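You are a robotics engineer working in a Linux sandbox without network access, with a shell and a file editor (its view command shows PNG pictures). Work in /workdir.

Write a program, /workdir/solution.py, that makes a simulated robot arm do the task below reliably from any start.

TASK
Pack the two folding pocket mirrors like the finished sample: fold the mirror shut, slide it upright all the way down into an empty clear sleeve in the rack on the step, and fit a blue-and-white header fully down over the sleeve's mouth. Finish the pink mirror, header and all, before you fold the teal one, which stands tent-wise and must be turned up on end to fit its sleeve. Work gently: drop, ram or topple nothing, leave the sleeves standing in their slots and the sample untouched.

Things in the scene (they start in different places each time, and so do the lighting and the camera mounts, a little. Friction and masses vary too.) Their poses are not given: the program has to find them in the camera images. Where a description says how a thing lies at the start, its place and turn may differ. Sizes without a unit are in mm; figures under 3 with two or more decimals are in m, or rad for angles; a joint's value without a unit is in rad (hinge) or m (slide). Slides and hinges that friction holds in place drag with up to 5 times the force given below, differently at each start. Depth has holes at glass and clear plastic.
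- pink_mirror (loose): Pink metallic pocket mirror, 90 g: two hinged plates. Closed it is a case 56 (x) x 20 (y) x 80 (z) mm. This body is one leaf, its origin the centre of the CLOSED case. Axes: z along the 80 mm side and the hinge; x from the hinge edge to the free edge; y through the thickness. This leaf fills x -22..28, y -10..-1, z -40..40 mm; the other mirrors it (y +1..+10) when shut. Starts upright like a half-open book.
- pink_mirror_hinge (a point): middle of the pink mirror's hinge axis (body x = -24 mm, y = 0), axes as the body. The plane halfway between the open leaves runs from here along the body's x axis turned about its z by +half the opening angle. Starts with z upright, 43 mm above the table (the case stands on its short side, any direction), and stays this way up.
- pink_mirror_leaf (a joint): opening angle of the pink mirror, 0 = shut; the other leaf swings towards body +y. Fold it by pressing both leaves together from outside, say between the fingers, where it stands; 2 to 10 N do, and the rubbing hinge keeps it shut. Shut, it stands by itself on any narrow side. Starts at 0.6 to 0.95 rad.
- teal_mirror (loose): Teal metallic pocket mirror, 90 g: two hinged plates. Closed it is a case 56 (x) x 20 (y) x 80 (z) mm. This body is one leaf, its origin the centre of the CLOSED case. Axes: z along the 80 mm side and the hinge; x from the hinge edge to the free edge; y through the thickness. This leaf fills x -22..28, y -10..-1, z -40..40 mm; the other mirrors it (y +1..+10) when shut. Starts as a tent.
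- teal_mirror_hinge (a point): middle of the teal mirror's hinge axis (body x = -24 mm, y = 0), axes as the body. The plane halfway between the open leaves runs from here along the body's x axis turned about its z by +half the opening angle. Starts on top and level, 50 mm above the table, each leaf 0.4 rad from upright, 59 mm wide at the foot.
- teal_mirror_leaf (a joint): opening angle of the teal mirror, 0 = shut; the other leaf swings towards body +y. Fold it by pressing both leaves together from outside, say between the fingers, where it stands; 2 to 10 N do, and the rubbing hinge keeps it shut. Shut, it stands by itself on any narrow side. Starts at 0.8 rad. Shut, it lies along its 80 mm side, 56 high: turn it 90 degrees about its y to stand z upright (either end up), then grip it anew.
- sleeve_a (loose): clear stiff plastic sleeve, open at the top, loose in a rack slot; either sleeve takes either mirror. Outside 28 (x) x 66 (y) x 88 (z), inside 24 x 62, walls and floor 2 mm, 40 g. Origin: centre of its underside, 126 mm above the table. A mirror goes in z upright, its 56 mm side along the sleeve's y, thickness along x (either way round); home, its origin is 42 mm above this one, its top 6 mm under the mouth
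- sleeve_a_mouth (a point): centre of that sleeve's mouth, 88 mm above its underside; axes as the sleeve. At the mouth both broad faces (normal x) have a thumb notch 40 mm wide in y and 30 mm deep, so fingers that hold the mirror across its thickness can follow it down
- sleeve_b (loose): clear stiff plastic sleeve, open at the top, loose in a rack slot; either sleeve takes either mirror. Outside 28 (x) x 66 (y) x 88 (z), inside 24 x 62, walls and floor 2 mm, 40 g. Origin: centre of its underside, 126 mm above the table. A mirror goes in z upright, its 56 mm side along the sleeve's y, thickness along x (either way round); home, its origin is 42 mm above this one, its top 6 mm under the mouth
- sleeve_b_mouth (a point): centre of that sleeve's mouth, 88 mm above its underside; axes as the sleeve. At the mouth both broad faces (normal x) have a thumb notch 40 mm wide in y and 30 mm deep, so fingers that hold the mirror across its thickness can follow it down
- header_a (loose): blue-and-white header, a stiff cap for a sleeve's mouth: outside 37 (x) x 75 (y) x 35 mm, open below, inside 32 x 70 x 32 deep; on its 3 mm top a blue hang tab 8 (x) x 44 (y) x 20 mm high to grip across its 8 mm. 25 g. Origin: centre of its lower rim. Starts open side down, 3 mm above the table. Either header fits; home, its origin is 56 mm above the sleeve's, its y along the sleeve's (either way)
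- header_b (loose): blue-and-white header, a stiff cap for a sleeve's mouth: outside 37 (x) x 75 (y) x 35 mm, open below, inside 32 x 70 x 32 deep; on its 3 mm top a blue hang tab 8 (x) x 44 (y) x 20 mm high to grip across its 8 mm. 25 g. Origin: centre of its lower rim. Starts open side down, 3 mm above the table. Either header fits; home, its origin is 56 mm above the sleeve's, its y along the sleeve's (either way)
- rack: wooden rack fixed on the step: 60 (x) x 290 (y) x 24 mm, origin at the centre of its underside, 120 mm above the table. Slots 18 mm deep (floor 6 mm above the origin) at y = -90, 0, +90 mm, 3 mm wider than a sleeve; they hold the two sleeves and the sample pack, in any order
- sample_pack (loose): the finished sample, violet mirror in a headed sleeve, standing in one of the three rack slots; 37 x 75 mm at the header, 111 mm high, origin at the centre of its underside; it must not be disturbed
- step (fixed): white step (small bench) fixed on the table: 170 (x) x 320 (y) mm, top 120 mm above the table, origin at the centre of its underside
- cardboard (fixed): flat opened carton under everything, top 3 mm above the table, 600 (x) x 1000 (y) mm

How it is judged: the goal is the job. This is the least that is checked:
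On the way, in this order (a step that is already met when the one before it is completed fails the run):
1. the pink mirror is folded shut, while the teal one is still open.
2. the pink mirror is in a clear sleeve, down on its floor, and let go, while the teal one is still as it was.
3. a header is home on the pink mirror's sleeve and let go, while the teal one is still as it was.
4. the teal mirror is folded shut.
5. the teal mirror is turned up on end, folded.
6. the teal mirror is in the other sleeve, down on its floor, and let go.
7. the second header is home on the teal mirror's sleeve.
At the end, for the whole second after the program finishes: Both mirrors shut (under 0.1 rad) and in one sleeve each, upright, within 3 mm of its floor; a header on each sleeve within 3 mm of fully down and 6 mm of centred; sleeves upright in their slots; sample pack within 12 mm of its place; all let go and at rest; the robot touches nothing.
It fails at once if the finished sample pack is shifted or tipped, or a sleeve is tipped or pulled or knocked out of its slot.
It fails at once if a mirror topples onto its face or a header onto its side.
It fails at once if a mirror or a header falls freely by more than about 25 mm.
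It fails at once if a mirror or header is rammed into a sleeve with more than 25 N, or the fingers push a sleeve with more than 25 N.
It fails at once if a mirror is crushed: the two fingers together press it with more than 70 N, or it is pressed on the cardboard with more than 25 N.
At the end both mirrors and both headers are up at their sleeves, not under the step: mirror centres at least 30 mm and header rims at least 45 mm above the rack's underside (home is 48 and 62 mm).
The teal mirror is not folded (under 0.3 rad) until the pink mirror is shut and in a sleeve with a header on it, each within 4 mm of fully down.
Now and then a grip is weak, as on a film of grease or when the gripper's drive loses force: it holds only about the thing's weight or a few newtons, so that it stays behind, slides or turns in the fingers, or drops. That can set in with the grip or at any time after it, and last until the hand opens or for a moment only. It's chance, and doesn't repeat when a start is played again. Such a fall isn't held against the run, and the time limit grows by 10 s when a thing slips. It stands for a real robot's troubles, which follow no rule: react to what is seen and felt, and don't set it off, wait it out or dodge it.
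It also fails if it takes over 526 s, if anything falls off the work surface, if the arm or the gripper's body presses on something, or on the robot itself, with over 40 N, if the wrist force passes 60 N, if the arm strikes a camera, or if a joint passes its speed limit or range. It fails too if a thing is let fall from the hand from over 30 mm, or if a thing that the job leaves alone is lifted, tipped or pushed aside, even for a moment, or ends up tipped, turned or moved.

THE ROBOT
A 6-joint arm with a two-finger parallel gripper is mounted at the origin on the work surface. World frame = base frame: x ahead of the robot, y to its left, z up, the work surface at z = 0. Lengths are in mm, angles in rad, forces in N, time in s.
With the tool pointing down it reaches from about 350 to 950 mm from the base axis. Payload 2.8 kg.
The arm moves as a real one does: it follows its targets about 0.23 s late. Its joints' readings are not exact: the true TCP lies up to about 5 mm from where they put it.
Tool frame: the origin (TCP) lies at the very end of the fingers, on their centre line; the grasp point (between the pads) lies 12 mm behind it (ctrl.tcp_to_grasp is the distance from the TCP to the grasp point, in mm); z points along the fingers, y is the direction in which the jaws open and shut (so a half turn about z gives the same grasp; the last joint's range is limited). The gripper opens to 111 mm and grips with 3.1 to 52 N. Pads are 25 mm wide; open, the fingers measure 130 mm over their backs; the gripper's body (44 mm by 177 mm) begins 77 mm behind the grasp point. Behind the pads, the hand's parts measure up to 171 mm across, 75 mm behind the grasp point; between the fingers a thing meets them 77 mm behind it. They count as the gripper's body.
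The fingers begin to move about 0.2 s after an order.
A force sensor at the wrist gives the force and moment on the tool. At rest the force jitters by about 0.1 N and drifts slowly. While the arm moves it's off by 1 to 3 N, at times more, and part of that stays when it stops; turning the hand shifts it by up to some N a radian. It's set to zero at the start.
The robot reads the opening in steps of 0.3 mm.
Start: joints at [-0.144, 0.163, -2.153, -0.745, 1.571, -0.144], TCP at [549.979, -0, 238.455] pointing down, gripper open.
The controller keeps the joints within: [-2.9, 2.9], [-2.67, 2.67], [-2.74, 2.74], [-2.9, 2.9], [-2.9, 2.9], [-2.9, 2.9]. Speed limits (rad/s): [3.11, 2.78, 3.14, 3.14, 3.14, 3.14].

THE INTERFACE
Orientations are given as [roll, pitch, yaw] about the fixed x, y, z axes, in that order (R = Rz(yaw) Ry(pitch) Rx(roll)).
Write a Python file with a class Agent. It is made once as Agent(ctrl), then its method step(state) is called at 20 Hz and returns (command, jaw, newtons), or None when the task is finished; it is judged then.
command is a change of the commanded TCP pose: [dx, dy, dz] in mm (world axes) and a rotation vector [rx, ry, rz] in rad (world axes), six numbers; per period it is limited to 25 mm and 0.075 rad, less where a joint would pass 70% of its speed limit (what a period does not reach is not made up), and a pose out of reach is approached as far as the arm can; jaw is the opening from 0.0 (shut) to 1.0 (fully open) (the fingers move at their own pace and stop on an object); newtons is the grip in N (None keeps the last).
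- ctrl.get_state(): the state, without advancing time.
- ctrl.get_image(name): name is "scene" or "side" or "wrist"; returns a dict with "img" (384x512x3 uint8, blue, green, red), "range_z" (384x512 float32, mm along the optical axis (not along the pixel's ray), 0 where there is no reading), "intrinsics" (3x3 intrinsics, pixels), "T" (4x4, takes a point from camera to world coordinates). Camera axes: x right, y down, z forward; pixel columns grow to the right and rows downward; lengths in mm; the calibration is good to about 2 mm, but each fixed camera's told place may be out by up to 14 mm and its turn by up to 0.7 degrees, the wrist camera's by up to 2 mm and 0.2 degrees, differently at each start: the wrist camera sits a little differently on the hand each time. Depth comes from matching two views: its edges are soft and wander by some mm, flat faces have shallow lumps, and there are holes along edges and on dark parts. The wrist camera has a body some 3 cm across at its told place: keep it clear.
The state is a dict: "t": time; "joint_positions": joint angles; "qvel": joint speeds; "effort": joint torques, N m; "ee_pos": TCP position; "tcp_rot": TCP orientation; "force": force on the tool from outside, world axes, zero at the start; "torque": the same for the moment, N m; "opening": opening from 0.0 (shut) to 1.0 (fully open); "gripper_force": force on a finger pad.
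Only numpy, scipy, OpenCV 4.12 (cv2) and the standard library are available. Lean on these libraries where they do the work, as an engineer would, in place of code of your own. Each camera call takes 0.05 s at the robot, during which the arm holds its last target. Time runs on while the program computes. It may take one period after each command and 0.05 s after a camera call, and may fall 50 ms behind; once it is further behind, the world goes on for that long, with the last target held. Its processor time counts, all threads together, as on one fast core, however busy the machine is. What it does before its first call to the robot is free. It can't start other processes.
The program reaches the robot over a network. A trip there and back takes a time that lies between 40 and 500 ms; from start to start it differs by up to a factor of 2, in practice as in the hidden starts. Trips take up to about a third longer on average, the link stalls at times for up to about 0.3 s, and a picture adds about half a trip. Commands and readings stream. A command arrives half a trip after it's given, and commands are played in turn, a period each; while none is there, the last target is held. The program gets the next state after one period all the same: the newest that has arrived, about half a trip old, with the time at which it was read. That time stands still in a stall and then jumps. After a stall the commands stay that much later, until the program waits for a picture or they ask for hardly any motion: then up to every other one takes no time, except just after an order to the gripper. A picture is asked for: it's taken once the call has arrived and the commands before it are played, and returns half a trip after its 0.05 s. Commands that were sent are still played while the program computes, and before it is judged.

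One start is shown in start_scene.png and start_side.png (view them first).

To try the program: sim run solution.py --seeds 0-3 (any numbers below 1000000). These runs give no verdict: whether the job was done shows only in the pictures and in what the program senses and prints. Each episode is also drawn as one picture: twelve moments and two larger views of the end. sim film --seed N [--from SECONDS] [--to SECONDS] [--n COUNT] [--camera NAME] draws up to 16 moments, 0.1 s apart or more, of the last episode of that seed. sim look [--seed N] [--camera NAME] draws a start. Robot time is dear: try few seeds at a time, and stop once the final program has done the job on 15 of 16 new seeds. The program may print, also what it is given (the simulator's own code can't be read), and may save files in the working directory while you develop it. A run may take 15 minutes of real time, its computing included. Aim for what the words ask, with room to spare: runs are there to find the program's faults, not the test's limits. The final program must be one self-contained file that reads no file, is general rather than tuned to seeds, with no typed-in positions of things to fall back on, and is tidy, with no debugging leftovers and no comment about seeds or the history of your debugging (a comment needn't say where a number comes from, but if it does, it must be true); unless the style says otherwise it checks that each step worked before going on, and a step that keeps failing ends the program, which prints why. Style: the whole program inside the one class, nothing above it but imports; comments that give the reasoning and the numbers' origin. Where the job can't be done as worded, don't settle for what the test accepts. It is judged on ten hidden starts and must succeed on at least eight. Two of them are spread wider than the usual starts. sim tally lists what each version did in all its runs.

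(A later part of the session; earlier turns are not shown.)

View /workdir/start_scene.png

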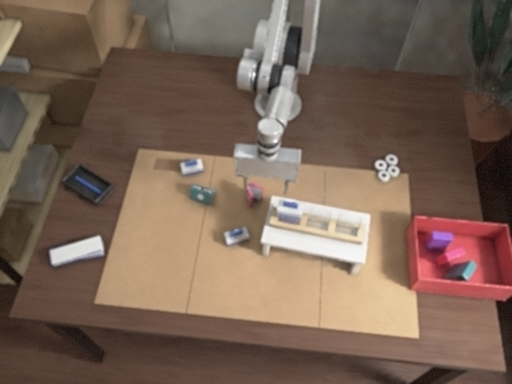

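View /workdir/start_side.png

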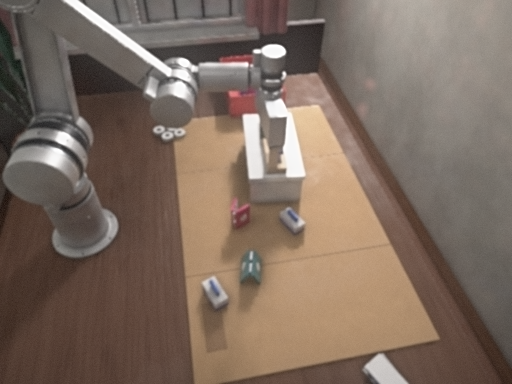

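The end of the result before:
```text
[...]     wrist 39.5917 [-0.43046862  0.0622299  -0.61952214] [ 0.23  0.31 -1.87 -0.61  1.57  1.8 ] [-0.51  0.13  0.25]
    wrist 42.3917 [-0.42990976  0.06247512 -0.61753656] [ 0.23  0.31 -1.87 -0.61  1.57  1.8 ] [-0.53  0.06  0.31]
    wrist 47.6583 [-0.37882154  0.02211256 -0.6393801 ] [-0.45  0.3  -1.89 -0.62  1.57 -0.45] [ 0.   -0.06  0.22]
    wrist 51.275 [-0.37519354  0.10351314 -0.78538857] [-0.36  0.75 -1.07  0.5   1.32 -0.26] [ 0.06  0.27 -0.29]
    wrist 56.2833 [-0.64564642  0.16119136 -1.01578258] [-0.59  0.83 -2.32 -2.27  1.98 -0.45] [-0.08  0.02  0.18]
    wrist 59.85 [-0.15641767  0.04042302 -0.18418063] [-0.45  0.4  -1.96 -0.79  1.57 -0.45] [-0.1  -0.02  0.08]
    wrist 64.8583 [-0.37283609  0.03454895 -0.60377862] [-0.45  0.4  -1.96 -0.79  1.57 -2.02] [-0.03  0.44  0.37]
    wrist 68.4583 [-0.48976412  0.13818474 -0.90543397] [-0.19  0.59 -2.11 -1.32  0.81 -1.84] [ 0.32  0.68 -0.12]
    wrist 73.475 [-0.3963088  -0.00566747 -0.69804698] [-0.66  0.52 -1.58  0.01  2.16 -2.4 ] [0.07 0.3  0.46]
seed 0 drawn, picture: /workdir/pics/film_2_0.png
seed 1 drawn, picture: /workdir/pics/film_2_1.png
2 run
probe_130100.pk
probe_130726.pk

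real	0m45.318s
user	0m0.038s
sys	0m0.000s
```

```bash
cd /workdir; cat > v.py <<'E'
import pickle,numpy as np,cv2
from scipy.spatial.transform import Rotation as Rot
np.set_printoptions(precision=3,suppress=True,linewidth=150)
for f in ['d/probe_130100.pk','d/probe_130726.pk']:
    log,im=pickle.load(open(f,'rb'))
    for i,(n,I,st) in enumerate(im[:6]):
        H=np.eye(4);H[:3,:3]=Rot.from_euler('xyz',st['tcp_rot']).as_matrix();H[:3,3]=st['ee_pos']
        print(n,I['intrinsics'].ravel()); print(np.linalg.inv(H)@I['T'] if n=='wrist' else I['T'])
    def hm(I):
        K=I['intrinsics'];z=I['range_z'];v,u=np.mgrid[:384,:512]
        P=np.dstack([(u-K[0,2])/K[0,0]*z,(v-K[1,2])/K[1,1]*z,z])@I['T'][:3,:3].T+I['T'][:3,3]
        h=cv2.applyColorMap(np.clip((P[...,2]+10)*1.4,0,255).astype('u1'),cv2.COLORMAP_TURBO);h[z==0]=0;return h
    for k,ids in enumerate([(3,4,5),(7,8,9),(0,13,14)]):
        cv2.imwrite(f[:-3]+f'_{k}.png',np.vstack([np.hstack([im[i][1]['img'] for i in ids]),np.hstack([hm(im[i][1]) for i in ids])]))
E
python3 v.py
```

View /workdir/d/probe_130100_0.png

View /workdir/d/probe_130100_1.png

View /workdir/d/probe_130100_2.png

View /workdir/pics/film_2_0.png

```text
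scene [486.089   0.    257.094   0.    486.089 195.243   0.      0.      1.   ]
[[  -0.114    0.857   -0.502 1301.01 ]
 [   0.993    0.104   -0.048   49.309]
 [   0.011   -0.504   -0.863 1507.319]
 [   0.       0.       0.       1.   ]]
side [404.216   0.    255.118   0.    404.216 187.03    0.      0.      1.   ]
[[   0.979   -0.149    0.142  365.623]
 [  -0.206   -0.706    0.678 -818.015]
 [  -0.001   -0.693   -0.721  959.712]
 [   0.       0.       0.       1.   ]]
wrist [275.82    0.    251.822   0.    275.82  191.555   0.      0.      1.   ]
[[   0.001   -0.966   -0.259   71.851]
 [   1.       0.001   -0.001  -14.139]
 [   0.001   -0.259    0.966 -162.867]
 [   0.       0.       0.       1.   ]]
wrist [275.82    0.    251.822   0.    275.82  191.555   0.      0.      1.   ]
[[   0.001   -0.966   -0.259   71.851]
 [   1.       0.001   -0.001  -14.144]
 [   0.001   -0.259    0.966 -162.864]
 [   0.       0.       0.       1.   ]]
wrist [275.82    0.    251.822   0.    275.82  191.555   0.      0.      1.   ]
[[   0.001   -0.966   -0.259   71.852]
 [   1.       0.001   -0.001  -14.14 ]
 [   0.001   -0.259    0.966 -162.879]
 [   0.       0.       0.       1.   ]]
wrist [275.82    0.    251.822   0.    275.82  191.555   0.      0.      1.   ]
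[[   0.001   -0.966   -0.259   71.851]
 [   1.       0.001   -0.001  -14.144]
 [   0.001   -0.259    0.966 -162.868]
 [   0.       0.       0.       1.   ]]
scene [486.089   0.    257.094   0.    486.089 195.243   0.      0.      1.   ]
[[  -0.082    0.859   -0.506 1307.264]
 [   0.997    0.075   -0.033   30.232]
 [   0.009   -0.507   -0.862 1461.283]
 [   0.       0.       0.       1.   ]]
side [404.216   0.    255.118   0.    404.216 187.03    0.      0.      1.   ]
[[   0.972   -0.186    0.144  365.413]
 [  -0.234   -0.708    0.667 -804.518]
 [  -0.022   -0.682   -0.731  975.091]
 [   0.       0.       0.       1.   ]]
wrist [275.82    0.    251.822   0.    275.82  191.555   0.      0.      1.   ]
[[   0.001   -0.966   -0.259   71.851]
 [   1.       0.001   -0.001  -14.14 ]
 [   0.001   -0.259    0.966 -162.867]
 [   0.       0.       0.       1.   ]]
wrist [275.82    0.    251.822   0.    275.82  191.555   0.      0.      1.   ]
[[   0.001   -0.966   -0.259   71.851]
 [   1.       0.001   -0.001  -14.145]
 [   0.001   -0.259    0.966 -162.865]
 [   0.       0.       0.       1.   ]]
wrist [275.82    0.    251.822   0.    275.82  191.555   0.      0.      1.   ]
[[   0.001   -0.966   -0.259   71.852]
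 [   1.       0.001   -0.001  -14.14 ]
 [   0.001   -0.259    0.966 -162.88 ]
 [   0.       0.       0.       1.   ]]
wrist [275.82    0.    251.822   0.    275.82  191.555   0.      0.      1.   ]
[[   0.001   -0.966   -0.259   71.821]
 [   1.       0.001   -0.     -14.1  ]
 [   0.001   -0.259    0.966 -162.828]
 [   0.       0.       0.       1.   ]]
```

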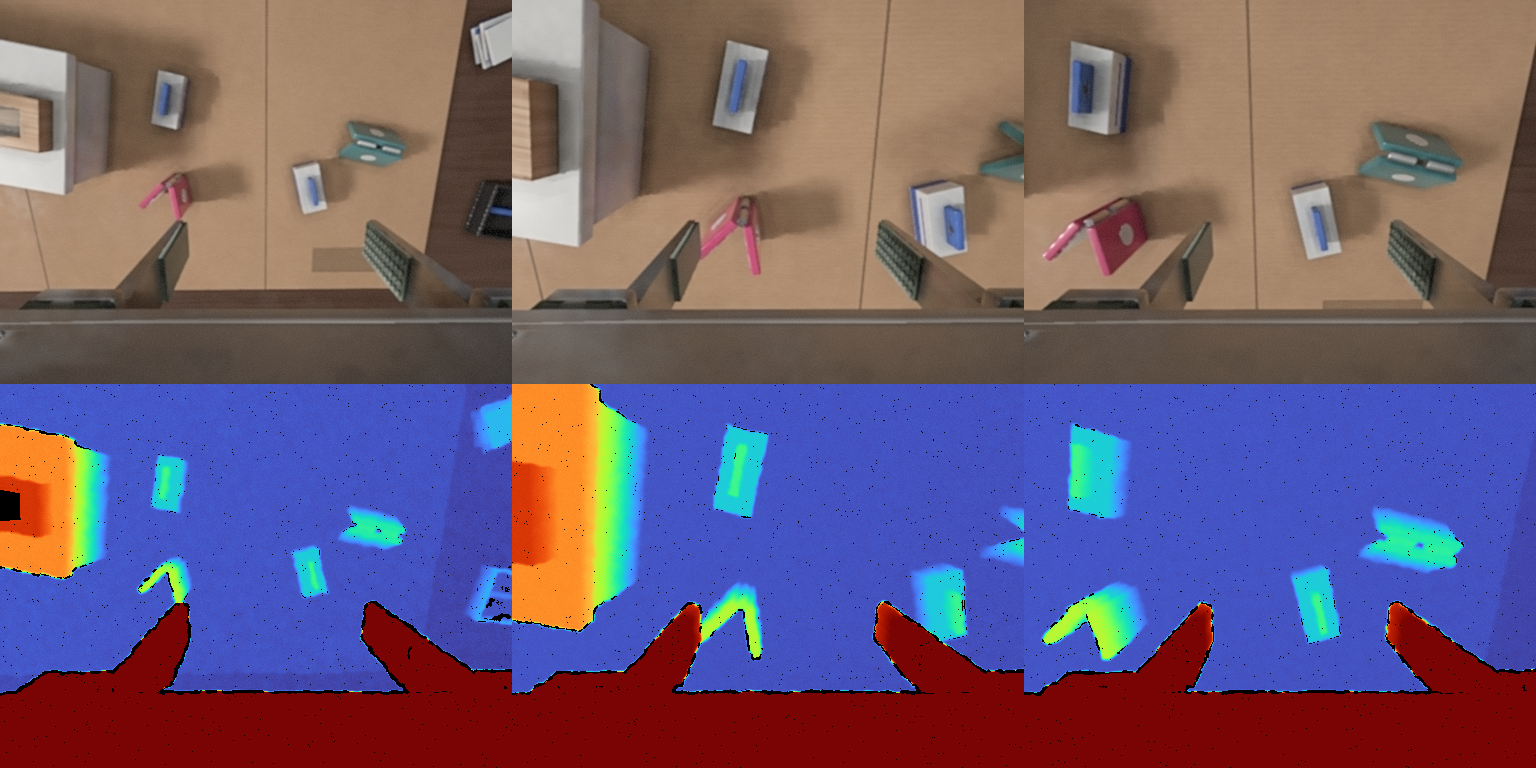

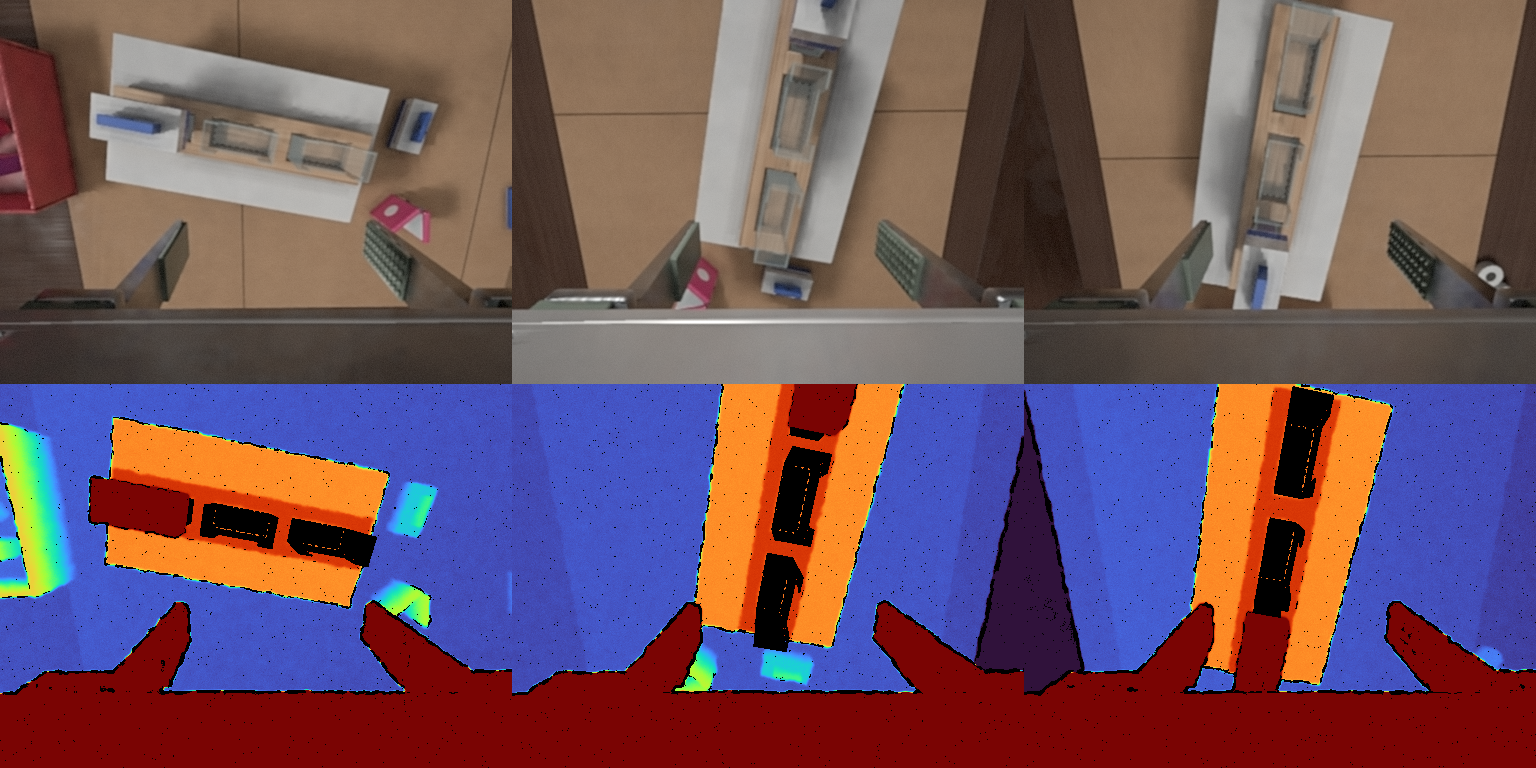

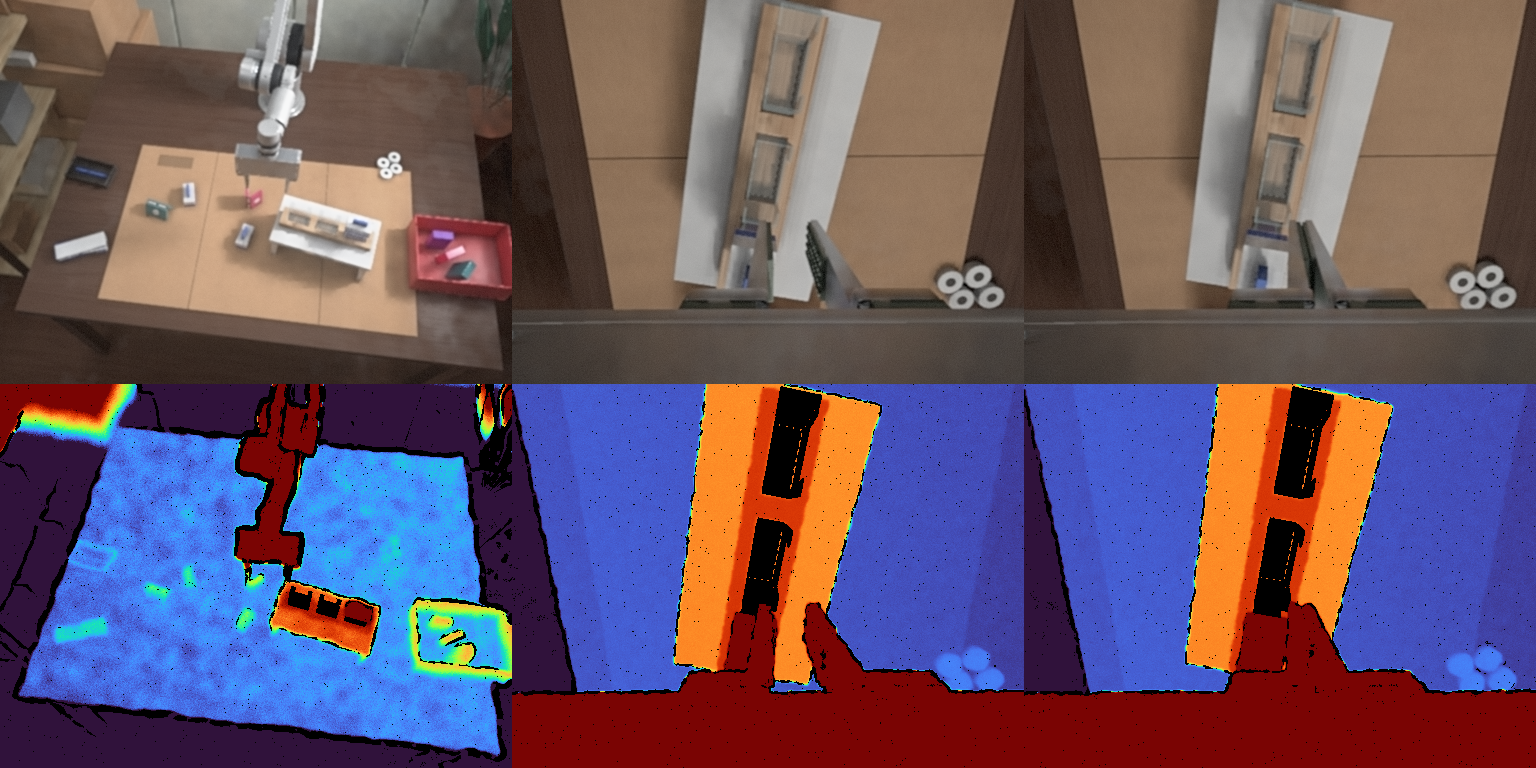

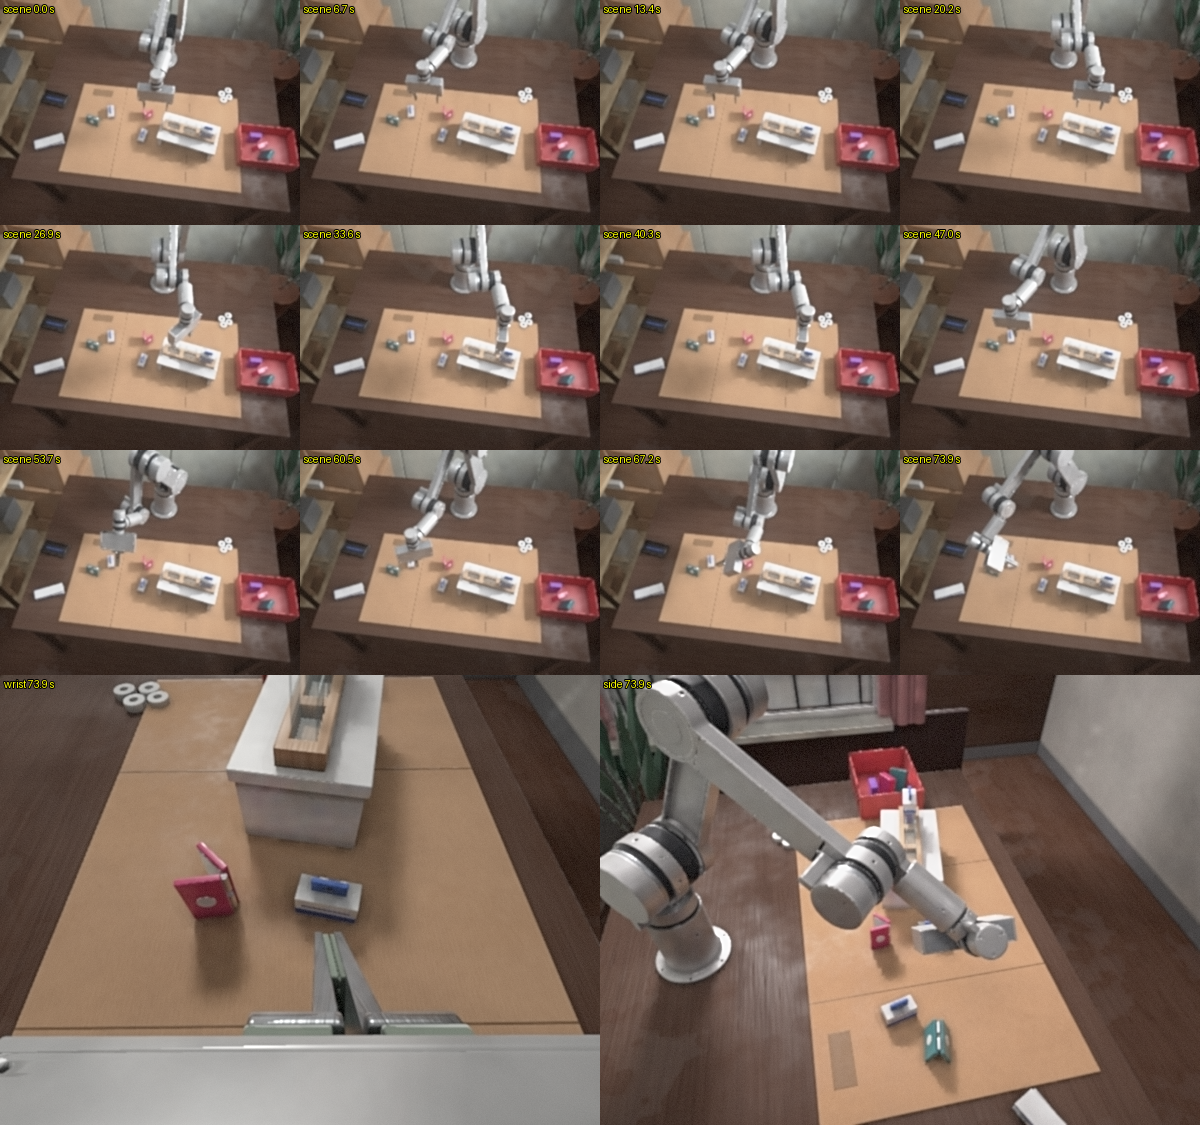

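```bash
cd /workdir; cat > v2.py <<'E'
import pickle,numpy as np,cv2
from scipy.spatial.transform import Rotation as Rot
from scipy.optimize import least_squares
np.set_printoptions(precision=3,suppress=True,linewidth=150)
def cloud(I):
    K=I['intrinsics'];z=I['range_z'];v,u=np.mgrid[:384,:512]
    return np.dstack([(u-K[0,2])/K[0,0]*z,(v-K[1,2])/K[1,1]*z,z])@I['T'][:3,:3].T+I['T'][:3,3]
for f in ['d/probe_130726.pk','d/probe_130100.pk']:
    log,im=pickle.load(open(f,'rb'))
    for n,I,st in im:
        P=cloud(I)[I['range_z']>0];P=P[(abs(P[:,2]-3)<(9 if n=='wrist' else 30))&(P[:,0]>380)&(P[:,0]<850)&(abs(P[:,1])<420)]
        A=np.c_[(P[:,:2]-st['ee_pos'][:2])/1000,np.ones(len(P))]
        c=np.linalg.lstsq(A,P[:,2],rcond=None)[0];r=P[:,2]-A@c;k=abs(r)<2*r.std();c=np.linalg.lstsq(A[k],P[k,2],rcond=None)[0]
        Q=cloud(I)[I['range_z']>0];h=Q[:,2]-np.c_[(Q[:,:2]-st['ee_pos'][:2])/1000,np.ones(len(Q))]@c
        print(n,st['ee_pos'],st['tcp_rot'],c,r[k].std().round(2),[np.median(h[abs(h-z)<5]).round(2) for z in (117,141) if (abs(h-z)<5).sum()>1000])
q=np.array([l[0]['joint_positions'] for l in log])[::5];p=np.array([l[0]['ee_pos'] for l in log])[::5];R=Rot.from_euler('xyz',[l[0]['tcp_rot'] for l in log])[::5]
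import itertools
for ax in itertools.product('xyz',repeat=2):
  for s in itertools.product([1,-1],repeat=5):
    r=Rot.from_euler('z',q[:,:1]);Rs=[r]
    for a,k,j in zip('yyy'+''.join(ax),s,range(1,6)): r=r*Rot.from_euler(a,k*q[:,j:j+1]);Rs.append(r)
    e=r.inv()*R
    if (e*e[0].inv()).magnitude().max()<.01:
        print(ax,s,e[0].as_matrix())
        A=np.concatenate([x.as_matrix() for x in Rs],2).reshape(-1,18);c=np.linalg.lstsq(A,p.ravel(),rcond=1e-6)[0];print(c.reshape(6,3),abs(A@c-p.ravel()).max())
t=np.array([l[0]['t'] for l in log]);o=np.array([l[0]['opening'] for l in log]);j=np.array([l[3] for l in log]);i=np.argmax(j<1);print(np.c_[t,o*111,j][i:i+30].T)
print(o.min()*111,log[-1][0])
z=lambda i,x,y:cv2.resize(im[i][1]['img'][y:y+128,x:x+128],None,fx=4,fy=4,interpolation=cv2.INTER_CUBIC)
cv2.imwrite('m.png',np.vstack([np.hstack([z(4,160,170),z(5,320,100),z(4,170,30)]),np.hstack([z(8,220,50),z(5,10,170),z(7,180,80)])]))
E
python3 v2.py
```

View /workdir/m.png

```text
scene [549.549   0.063 237.836] [-3.141  0.002 -0.   ] [-3.978  7.896 -6.623] 4.95 [np.float64(117.16)]
side [549.548   0.062 237.836] [-3.141  0.002  0.   ] [-5.84  -2.401 -8.873] 3.57 [np.float64(117.18), np.float64(141.18)]
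wrist [549.548   0.062 237.835] [-3.141  0.002 -0.   ] [1.919 1.814 7.056] 0.76 [np.float64(116.65), np.float64(140.26)]
wrist [ 520.454 -200.018  300.612] [ 3.142 -0.002  0.   ] [1.551 0.604 7.308] 0.84 [np.float64(116.46)]
wrist [520.468 -99.962 150.621] [-3.141 -0.002 -0.   ] [1.769 1.084 6.629] 0.69 [np.float64(115.92)]
wrist [ 520.449 -250.034  150.618] [ 3.141 -0.002  0.   ] [1.473 0.223 6.82 ] 0.69 []
wrist [520.465 -99.952 300.612] [-3.141 -0.002  0.   ] [1.646 1.078 7.228] 0.83 [np.float64(116.66), np.float64(140.28)]
wrist [560.44  169.875 300.62 ] [ 3.141 -0.002 -0.   ] [1.787 2.988 7.429] 0.85 [np.float64(116.62), np.float64(140.34)]
wrist [600.428 119.937 260.616] [ 3.141 -0.001  1.57 ] [ 1.572 -1.333  7.395] 0.78 [np.float64(116.63), np.float64(140.23)]
wrist [600.429 219.94  260.617] [ 3.141 -0.001 -1.57 ] [5.894 3.039 7.493] 0.79 [np.float64(116.64), np.float64(140.27)]
scene [600.429 219.938 260.617] [ 3.141 -0.001 -1.57 ] [-3.228  6.069 -5.555] 4.89 [np.float64(116.77)]
side [600.429 219.938 260.617] [ 3.141 -0.001 -1.57 ] [ -5.864  -2.521 -10.034] 3.61 [np.float64(117.26), np.float64(141.01)]
wrist [600.429 219.938 260.618] [ 3.141 -0.001 -1.57 ] [5.844 3.042 7.486] 0.79 [np.float64(116.62), np.float64(140.29)]
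wrist [600.429 219.939 260.619] [ 3.141 -0.001 -1.57 ] [5.891 2.974 7.485] 0.79 [np.float64(116.64), np.float64(140.31)]
wrist [600.43  219.939 260.62 ] [ 3.141 -0.001 -1.57 ] [5.827 3.086 7.493] 0.79 [np.float64(116.64), np.float64(140.27)]
wrist [ 600.427 -200.065  260.618] [ 3.141 -0.001  0.   ] [1.561 0.772 7.463] 0.79 [np.float64(116.3)]
wrist [ 600.428 -200.062  200.621] [3.141 0.778 0.   ] [2.157 4.591 7.928] 0.76 []
wrist [ 600.387 -200.039  200.584] [ 3.141 -0.781 -0.   ] [ 1.32  -4.332  5.803] 0.79 []
wrist [ 600.425 -200.057  200.608] [ 3.141 -0.001  0.   ] [1.59  0.681 7.241] 0.73 []
wrist [ 600.456 -199.86   200.606] [-3.141 -0.002  1.57 ] [ 1.315 -3.387  7.253] 0.72 []
wrist [ 600.428 -200.063  200.619] [3.141 0.778 1.57 ] [-2.217 -1.515  7.754] 0.75 []
wrist [ 600.426 -200.061  200.616] [ 3.141 -0.781  1.57 ] [ 5.546 -4.16   6.12 ] 0.81 [np.float64(116.63), np.float64(140.15)]
scene [549.549   0.061 237.837] [-3.141  0.002  0.   ] [-10.611   8.375  21.933] 4.32 [np.float64(116.47)]
side [549.549   0.061 237.837] [-3.141  0.002 -0.   ] [-11.597   5.307  -3.341] 3.51 [np.float64(116.55)]
wrist [549.548   0.064 237.835] [-3.141  0.002  0.   ] [2.144 3.813 6.909] 0.78 [np.float64(116.73), np.float64(140.36)]
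wrist [ 520.455 -200.014  300.614] [ 3.142 -0.002  0.   ] [1.57  2.308 7.115] 0.84 [np.float64(116.73), np.float64(140.44)]
wrist [520.468 -99.959 150.621] [-3.141 -0.002 -0.   ] [1.821 3.061 6.567] 0.7 [np.float64(116.66), np.float64(140.26)]
wrist [ 520.35  -250.18   150.617] [ 3.141 -0.001  0.   ] [1.491 2.174 6.763] 0.69 []
wrist [520.466 -99.948 300.612] [-3.141 -0.002 -0.   ] [1.998 3.105 7.003] 0.84 [np.float64(116.7), np.float64(140.31)]
wrist [560.438 169.878 300.617] [ 3.141 -0.002 -0.   ] [1.956 4.956 7.237] 0.85 [np.float64(116.71), np.float64(140.39)]
wrist [600.427 119.938 260.614] [ 3.141 -0.001  1.57 ] [-0.293 -1.071  7.195] 0.79 [np.float64(116.76), np.float64(140.46)]
wrist [600.429 219.94  260.617] [ 3.141 -0.001 -1.57 ] [7.743 2.625 7.304] 0.79 [np.float64(116.77), np.float64(140.4)]
scene [600.429 219.94  260.618] [ 3.141 -0.001 -1.57 ] [-8.172  8.154 23.125] 4.32 [np.float64(116.44)]
side [600.429 219.939 260.616] [ 3.141 -0.001 -1.57 ] [-12.442   5.166  -2.674] 3.34 [np.float64(116.92)]
wrist [600.429 219.939 260.616] [ 3.141 -0.001 -1.57 ] [7.648 2.808 7.324] 0.8 [np.float64(116.74), np.float64(140.36)]
wrist [600.43  219.94  260.617] [ 3.141 -0.001 -1.57 ] [7.811 2.69  7.313] 0.79 [np.float64(116.75), np.float64(140.39)]
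wrist [600.429 219.939 260.617] [ 3.141 -0.001 -1.57 ] [7.717 2.658 7.309] 0.77 [np.float64(116.76), np.float64(140.4)]
wrist [ 600.427 -200.064  260.616] [ 3.141 -0.001 -0.   ] [1.734 2.634 7.302] 0.79 [np.float64(116.68), np.float64(140.25)]
wrist [ 600.427 -200.06   200.619] [3.141 0.778 0.   ] [1.477 5.64  8.011] 0.76 [np.float64(115.9)]
wrist [ 600.508 -200.12   200.7  ] [ 3.141 -0.782  0.   ] [ 1.17  -2.816  5.421] 0.8 [np.float64(116.43)]
wrist [ 600.423 -200.057  200.605] [ 3.141 -0.001  0.   ] [1.792 2.699 7.131] 0.73 [np.float64(116.27)]
wrist [ 600.457 -199.856  200.603] [-3.141 -0.002  1.57 ] [-0.581 -3.1    7.125] 0.72 []
wrist [ 600.428 -200.061  200.618] [3.141 0.778 1.57 ] [-3.389 -2.481  7.803] 0.74 []
wrist [ 600.426 -200.06   200.615] [ 3.141 -0.781  1.57 ] [ 4.038 -3.664  5.688] 0.82 [np.float64(116.65), np.float64(140.2)]
('z', 'y') (1, -1, 1, 1, -1) [[ 0. -1.  0.]
 [-0. -0. -1.]
 [ 1.  0. -0.]]
[[   0.      19.785  297.42 ]
 [   0.      19.785  416.15 ]
 [   0.      19.785  350.59 ]
 [   0.      19.785  109.59 ]
 [  -0.    -115.94   109.59 ]
 [  -0.    -115.94    -0.   ]] 9.663381206337363e-13
[[ 33.742  33.808  33.867  33.9    33.958  34.017  34.075  34.125  34.183  34.208  34.275  34.308  34.375  34.4    34.475  34.525  34.575  34.625
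   34.675  34.7    34.75   34.808  34.867  34.925  34.975  35.017  35.075  35.117  35.183  35.233]
 [110.965 110.965 110.965 110.965 110.965 110.965 110.965 110.965 110.965 110.965 110.965 110.965 108.924 106.884  98.721  92.598  86.476  80.354
   74.232  71.171  65.048  58.671  56.375  55.865  55.61   55.61   55.61   55.61   55.61   55.61 ]
 [  0.5     0.5     0.5     0.5     0.5     0.5     0.5     0.5     0.5     0.5     0.5     0.5     0.5     0.5     0.5     0.5     0.5     0.5
    0.5     0.5     0.5     0.5     0.5     0.5     0.5     0.5     0.5     0.5     0.5     0.5  ]]
0.510183850036049 {'t': 71.575, 'joint_positions': array([-0.657,  0.524, -1.583,  0.009,  2.163, -2.397]), 'qvel': array([-0.   ,  0.001,  0.   ,  0.   , -0.001,  0.   ]), 'effort': array([-14.851, -13.364,  28.963,   0.745,   1.357,  -0.809]), 'ee_pos': array([ 600.399, -200.01 ,  200.656]), 'tcp_rot': array([ 3.141, -0.781,  1.57 ]), 'force': array([-0.812, -0.333,  0.268]), 'torque': array([-0.484,  0.022,  0.023]), 'gripper_force': 0.0, 'opening': 0.0045962509012256675}
```

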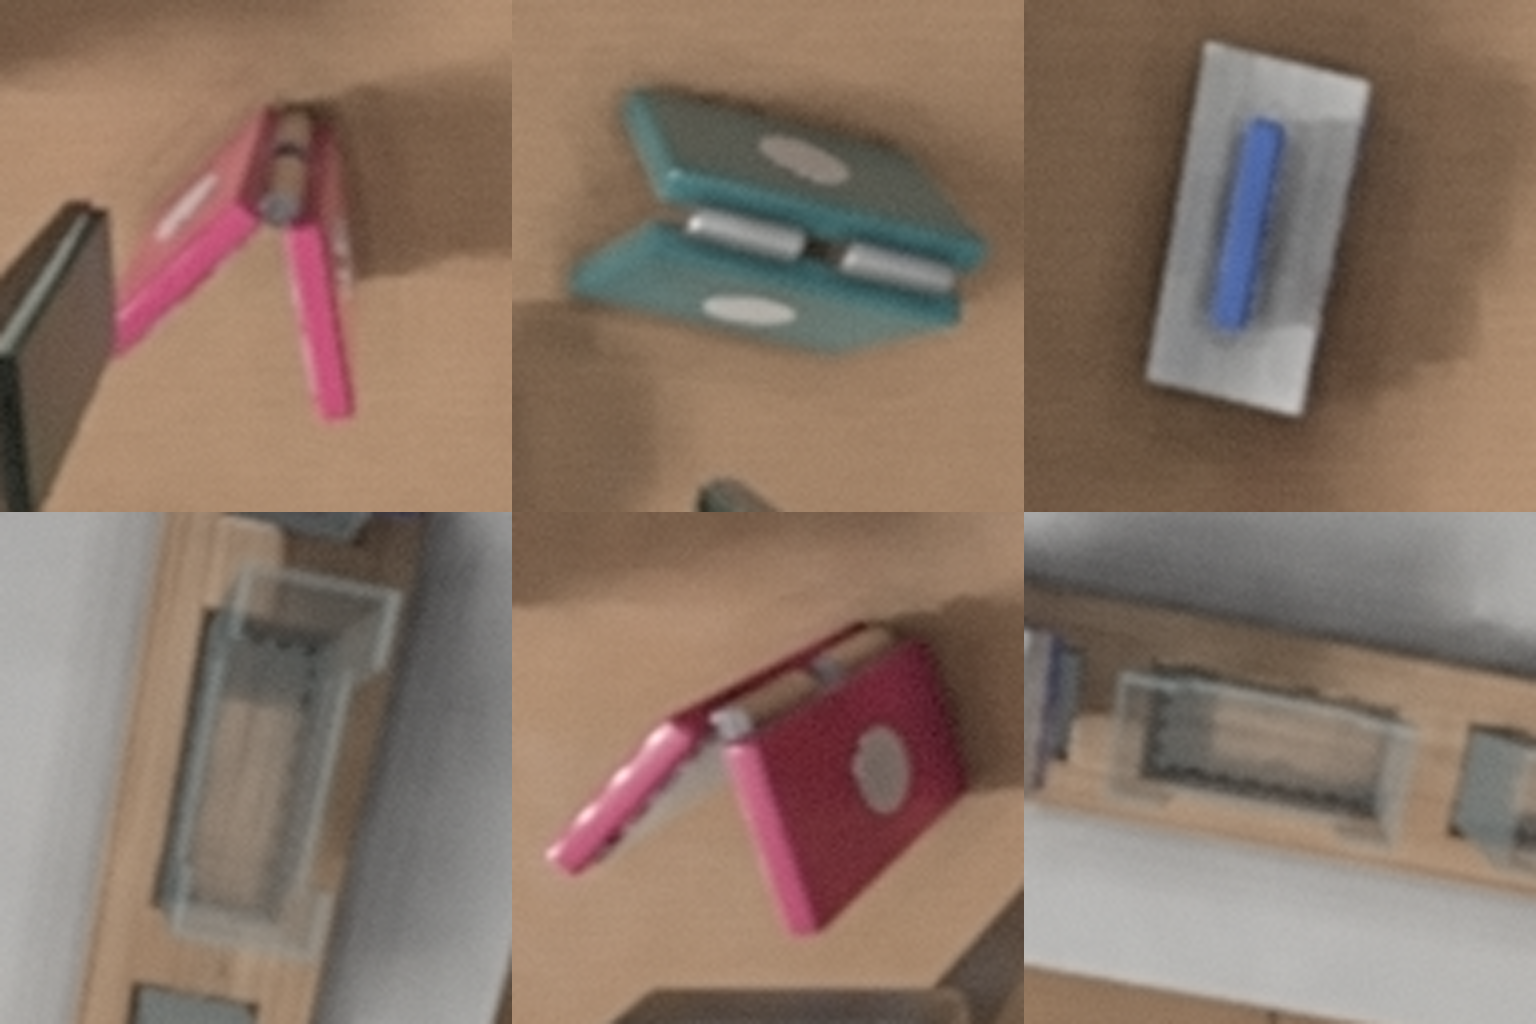

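```bash
cd /workdir; cat > v3.py <<'E'
exec(open('v2.py').read().split('for f in')[0])
can=np.full((1000,1500,3),255,'u1')
def plot(P,a,b,ox,oy,s,c,g=50):
    for k in range(-500,501,g):
        if abs(k*s)<=250:
            cv2.line(can,(int(ox+k*s),oy-250),(int(ox+k*s),oy+250),(200,200,200) if k else (0,0,0));cv2.line(can,(ox-250,int(oy+k*s)),(ox+250,int(oy+k*s)),(200,200,200) if k else (0,0,0))
    k=(abs(P[:,a]*s)<249)&(abs(P[:,b]*s)<249);can[(oy-P[k,b]*s).astype(int),(ox+P[k,a]*s).astype(int)]=c
for f in ['d/probe_130726.pk','d/probe_130100.pk']:
    log,im=pickle.load(open(f,'rb'))
    for n,I,st in im:
        R=Rot.from_euler('xyz',st['tcp_rot']).as_matrix();P=cloud(I)[I['range_z']>0]
        if n!='wrist':
            W=st['ee_pos']-231.88*R[:,2];R1=Rot.from_euler('z',st['joint_positions'][0]).as_matrix()
            Q=(P[P[:,2]>270]-W)@R1+[219,0,0];Q=Q[Q[:,2]<120];c=(255,0,0) if n=='side' else (0,0,255)
            plot(Q,0,1,250,250,.9,c);plot(Q,0,2,750,250,.9,c);plot(Q[Q[:,0]<100],1,2,1250,250,.9,c)
    for i in (3,12):
        n,I,st=im[i];R=Rot.from_euler('xyz',st['tcp_rot']).as_matrix();Q=(cloud(I)[I['range_z']>0]-st['ee_pos'])@R;Q=Q[Q[:,2]<15];c=(255,0,0) if '726' in f else (0,0,255)
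        plot(Q,0,1,250,750,2,c,10);plot(Q,0,2,750,750,2,c,10);plot(Q,1,2,1250,750,2,c,10)
cv2.imwrite('m.png',can)
for l in log[:130:3]: print(round(l[0]['t'],2),l[1],l[0]['ee_pos']-l[1],l[0]['force'],abs(l[0]['qvel']).max().round(4))
z=cloud(im[4][1])[...,2];print(z[250,230:256].round());print(z[90,200:258].round())
for i,pts in [(4,[(243,250),(205,240),(228,88),(215,100),(300,100),(270,100)]),(5,[(105,240),(380,175),(375,130)]),(0,[(200,280),(200,100),(320,250),(450,280),(320,280)])]:
    h=cv2.cvtColor(im[i][1]['img'],cv2.COLOR_BGR2HSV);print([h[v,u] for u,v in pts])
E
python3 v3.py
```

View /workdir/m.png

```text
0.0 [549.55    0.061 237.838] [0. 0. 0.] [0. 0. 0.] 0.0011
1.93 [548.861  -4.598 239.286] [ 0.688  4.661 -1.449] [0.047 0.059 0.013] 0.0012
2.09 [546.974 -17.375 243.255] [ 2.574 17.436 -5.417] [ 0.056 -0.036 -0.08 ] 0.0013
2.25 [544.155 -36.464 249.187] [  5.393  36.528 -11.35 ] [-0.031  0.092 -0.067] 0.0014
2.4 [540.669 -60.062 256.519] [  8.88   60.124 -18.682] [ 0.033  0.12  -0.013] 0.0012
2.56 [536.784 -86.366 264.692] [ 12.76   83.639 -26.558] [0.18  0.393 0.485] 0.0882
2.71 [ 532.766 -113.572  273.146] [ 14.799 100.181 -32.04 ] [-0.199  1.101 -1.109] 0.1789
2.86 [ 528.88  -139.876  281.319] [ 16.865 109.048 -33.267] [ 0.108 -0.338  0.212] 0.2482
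3.01 [ 525.395 -163.475  288.651] [ 17.223 110.621 -33.549] [-1.468 -1.315  0.184] 0.2958
3.16 [ 522.575 -182.564  294.582] [ 16.452 104.649 -31.727] [-0.58   0.082 -0.72 ] 0.3217
3.31 [ 520.688 -195.34   298.552] [ 14.47   90.949 -27.384] [ 1.058 -1.01  -0.189] 0.3271
3.47 [ 520. -200.  300.] [ 11.016  67.925 -20.16 ] [-0.04  -0.056  0.017] 0.3076
3.6 [ 520. -200.  300.] [  7.734  46.399 -13.515] [-0.754  0.286 -1.239] 0.2708
3.76 [ 520. -200.  300.] [ 4.435 24.966 -7.167] [ 0.465 -0.283  0.617] 0.2076
3.91 [ 520. -200.  300.] [ 2.136 10.452 -2.822] [ 0.525 -0.078 -0.409] 0.1287
4.06 [ 520. -200.  300.] [ 0.911  3.089 -0.49 ] [ 0.032 -0.182  0.527] 0.0514
4.2 [ 520. -200.  300.] [0.534 1.    0.197] [ 0.172 -0.016  0.145] 0.0163
4.36 [ 520. -200.  300.] [0.451 0.349 0.457] [ 0.037  0.199 -0.266] 0.0044
4.5 [ 520. -200.  300.] [0.415 0.092 0.546] [ 0.092  0.198 -0.18 ] 0.0026
4.66 [ 520. -200.  300.] [ 0.387 -0.06   0.586] [ 0.043  0.107 -0.105] 0.0017
5.49 [ 520.    -198.639  297.958] [ 0.455 -1.375  2.654] [ 0.055  0.135 -0.07 ] 0.0006
5.65 [ 520.    -192.107  288.161] [ 0.455 -7.907 12.453] [-0.078  0.2   -0.048] 0.0012
5.78 [ 520.    -181.369  272.053] [  0.454 -18.646  28.559] [-0.005  0.116 -0.116] 0.0016
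5.94 [ 520.    -167.752  251.628] [  0.455 -32.262  48.986] [-0.031  0.179 -0.181] 0.0022
6.08 [ 520.    -152.585  228.878] [  0.546 -47.48   71.81 ] [ 0.065  0.417 -0.391] 0.0795
6.22 [ 520.    -137.197  205.796] [  0.522 -60.54   90.924] [-0.791 -1.325  0.97 ] 0.2502
6.39 [ 520.    -122.916  184.374] [  0.4   -62.738  94.052] [-0.161 -0.17  -0.154] 0.3678
6.54 [ 520.    -111.071  166.606] [  0.76  -62.253  92.926] [-1.092 -1.271  0.173] 0.4527
6.67 [ 520.    -102.989  154.484] [  1.106 -58.03   86.658] [ 0.418 -0.468  0.697] 0.5121
6.83 [ 520. -100.  150.] [  1.322 -45.324  67.366] [ 0.741 -0.78   0.75 ] 0.5348
6.99 [ 520. -100.  150.] [  1.34  -30.123  44.306] [ 0.301 -0.246  0.583] 0.4951
7.12 [ 520. -100.  150.] [  1.186 -18.903  27.298] [-0.541  0.675  1.007] 0.4167
7.28 [ 520. -100.  150.] [ 0.844 -8.842 12.023] [ 0.128  0.007 -0.576] 0.2735
7.41 [ 520. -100.  150.] [ 0.584 -3.886  4.993] [-0.328  0.709  0.032] 0.1334
7.59 [ 520. -100.  150.] [ 0.727 -1.104  2.18 ] [ 0.083  0.12  -0.085] 0.0366
7.73 [ 520. -100.  150.] [ 0.769 -0.493  1.744] [0.014 0.334 0.095] 0.011
7.88 [ 520. -100.  150.] [ 0.623 -0.189  1.157] [0.133 0.151 0.233] 0.0061
8.03 [ 520. -100.  150.] [ 0.531 -0.051  0.821] [ 0.047 -0.034 -0.035] 0.0022
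8.86 [ 520.    -102.951  150.   ] [0.467 2.994 0.618] [0.102 0.047 0.002] 0.0011
9.02 [ 520.    -116.819  150.   ] [ 0.467 16.862  0.617] [0.128 0.106 0.115] 0.001
9.17 [ 520.    -138.889  150.   ] [ 0.466 38.93   0.617] [0.094 0.065 0.097] 0.0006
9.32 [ 520.    -165.647  150.   ] [ 0.463 65.691  0.603] [0.1   0.055 0.003] 0.0016
9.45 [ 520.    -193.576  150.   ] [ 0.344 93.559  0.225] [0.157 0.718 0.437] 0.1143
9.62 [ 520.    -219.162  150.   ] [ -1.452 108.603  -1.194] [1.063 0.581 0.264] 0.1945
[  7.   8.  10.  18. 314. 314.  75.  85.  86.  87.  86.  86.  86.  86.  83.  80.  71.  60.  43.  24.   9.   6.   7.   6.   7.   7.]
[ 6.  8.  6.  7.  6.  9. 15. 27. 39. 42. 44. 42. 44. 42. 41. 42. 42. 42. 43. 47. 54. 59. 60. 61. 62. 63. 62. 61. 59. 57. 50. 46. 42. 43. 42. 41. 42.
 41. 42. 42. 43. 41. 43. 40. 41. 42. 37. 31. 19. 11.  8.  7.  6.  7.  8.  7.  7.  7.]
[array([174, 142, 162], dtype=uint8), array([170, 145, 193], dtype=uint8), array([112, 120, 128], dtype=uint8), array([113,  19, 108], dtype=uint8), array([ 14,  92, 167], dtype=uint8), array([ 13,  96, 120], dtype=uint8)]
[array([  7,  57, 121], dtype=uint8), array([ 30,  11, 166], dtype=uint8), array([30, 29, 87], dtype=uint8)]
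[array([ 14,  90, 205], dtype=uint8), array([10, 86, 86], dtype=uint8), array([120,   2, 223], dtype=uint8), array([178, 117, 124], dtype=uint8), array([ 14,  90, 125], dtype=uint8)]
```

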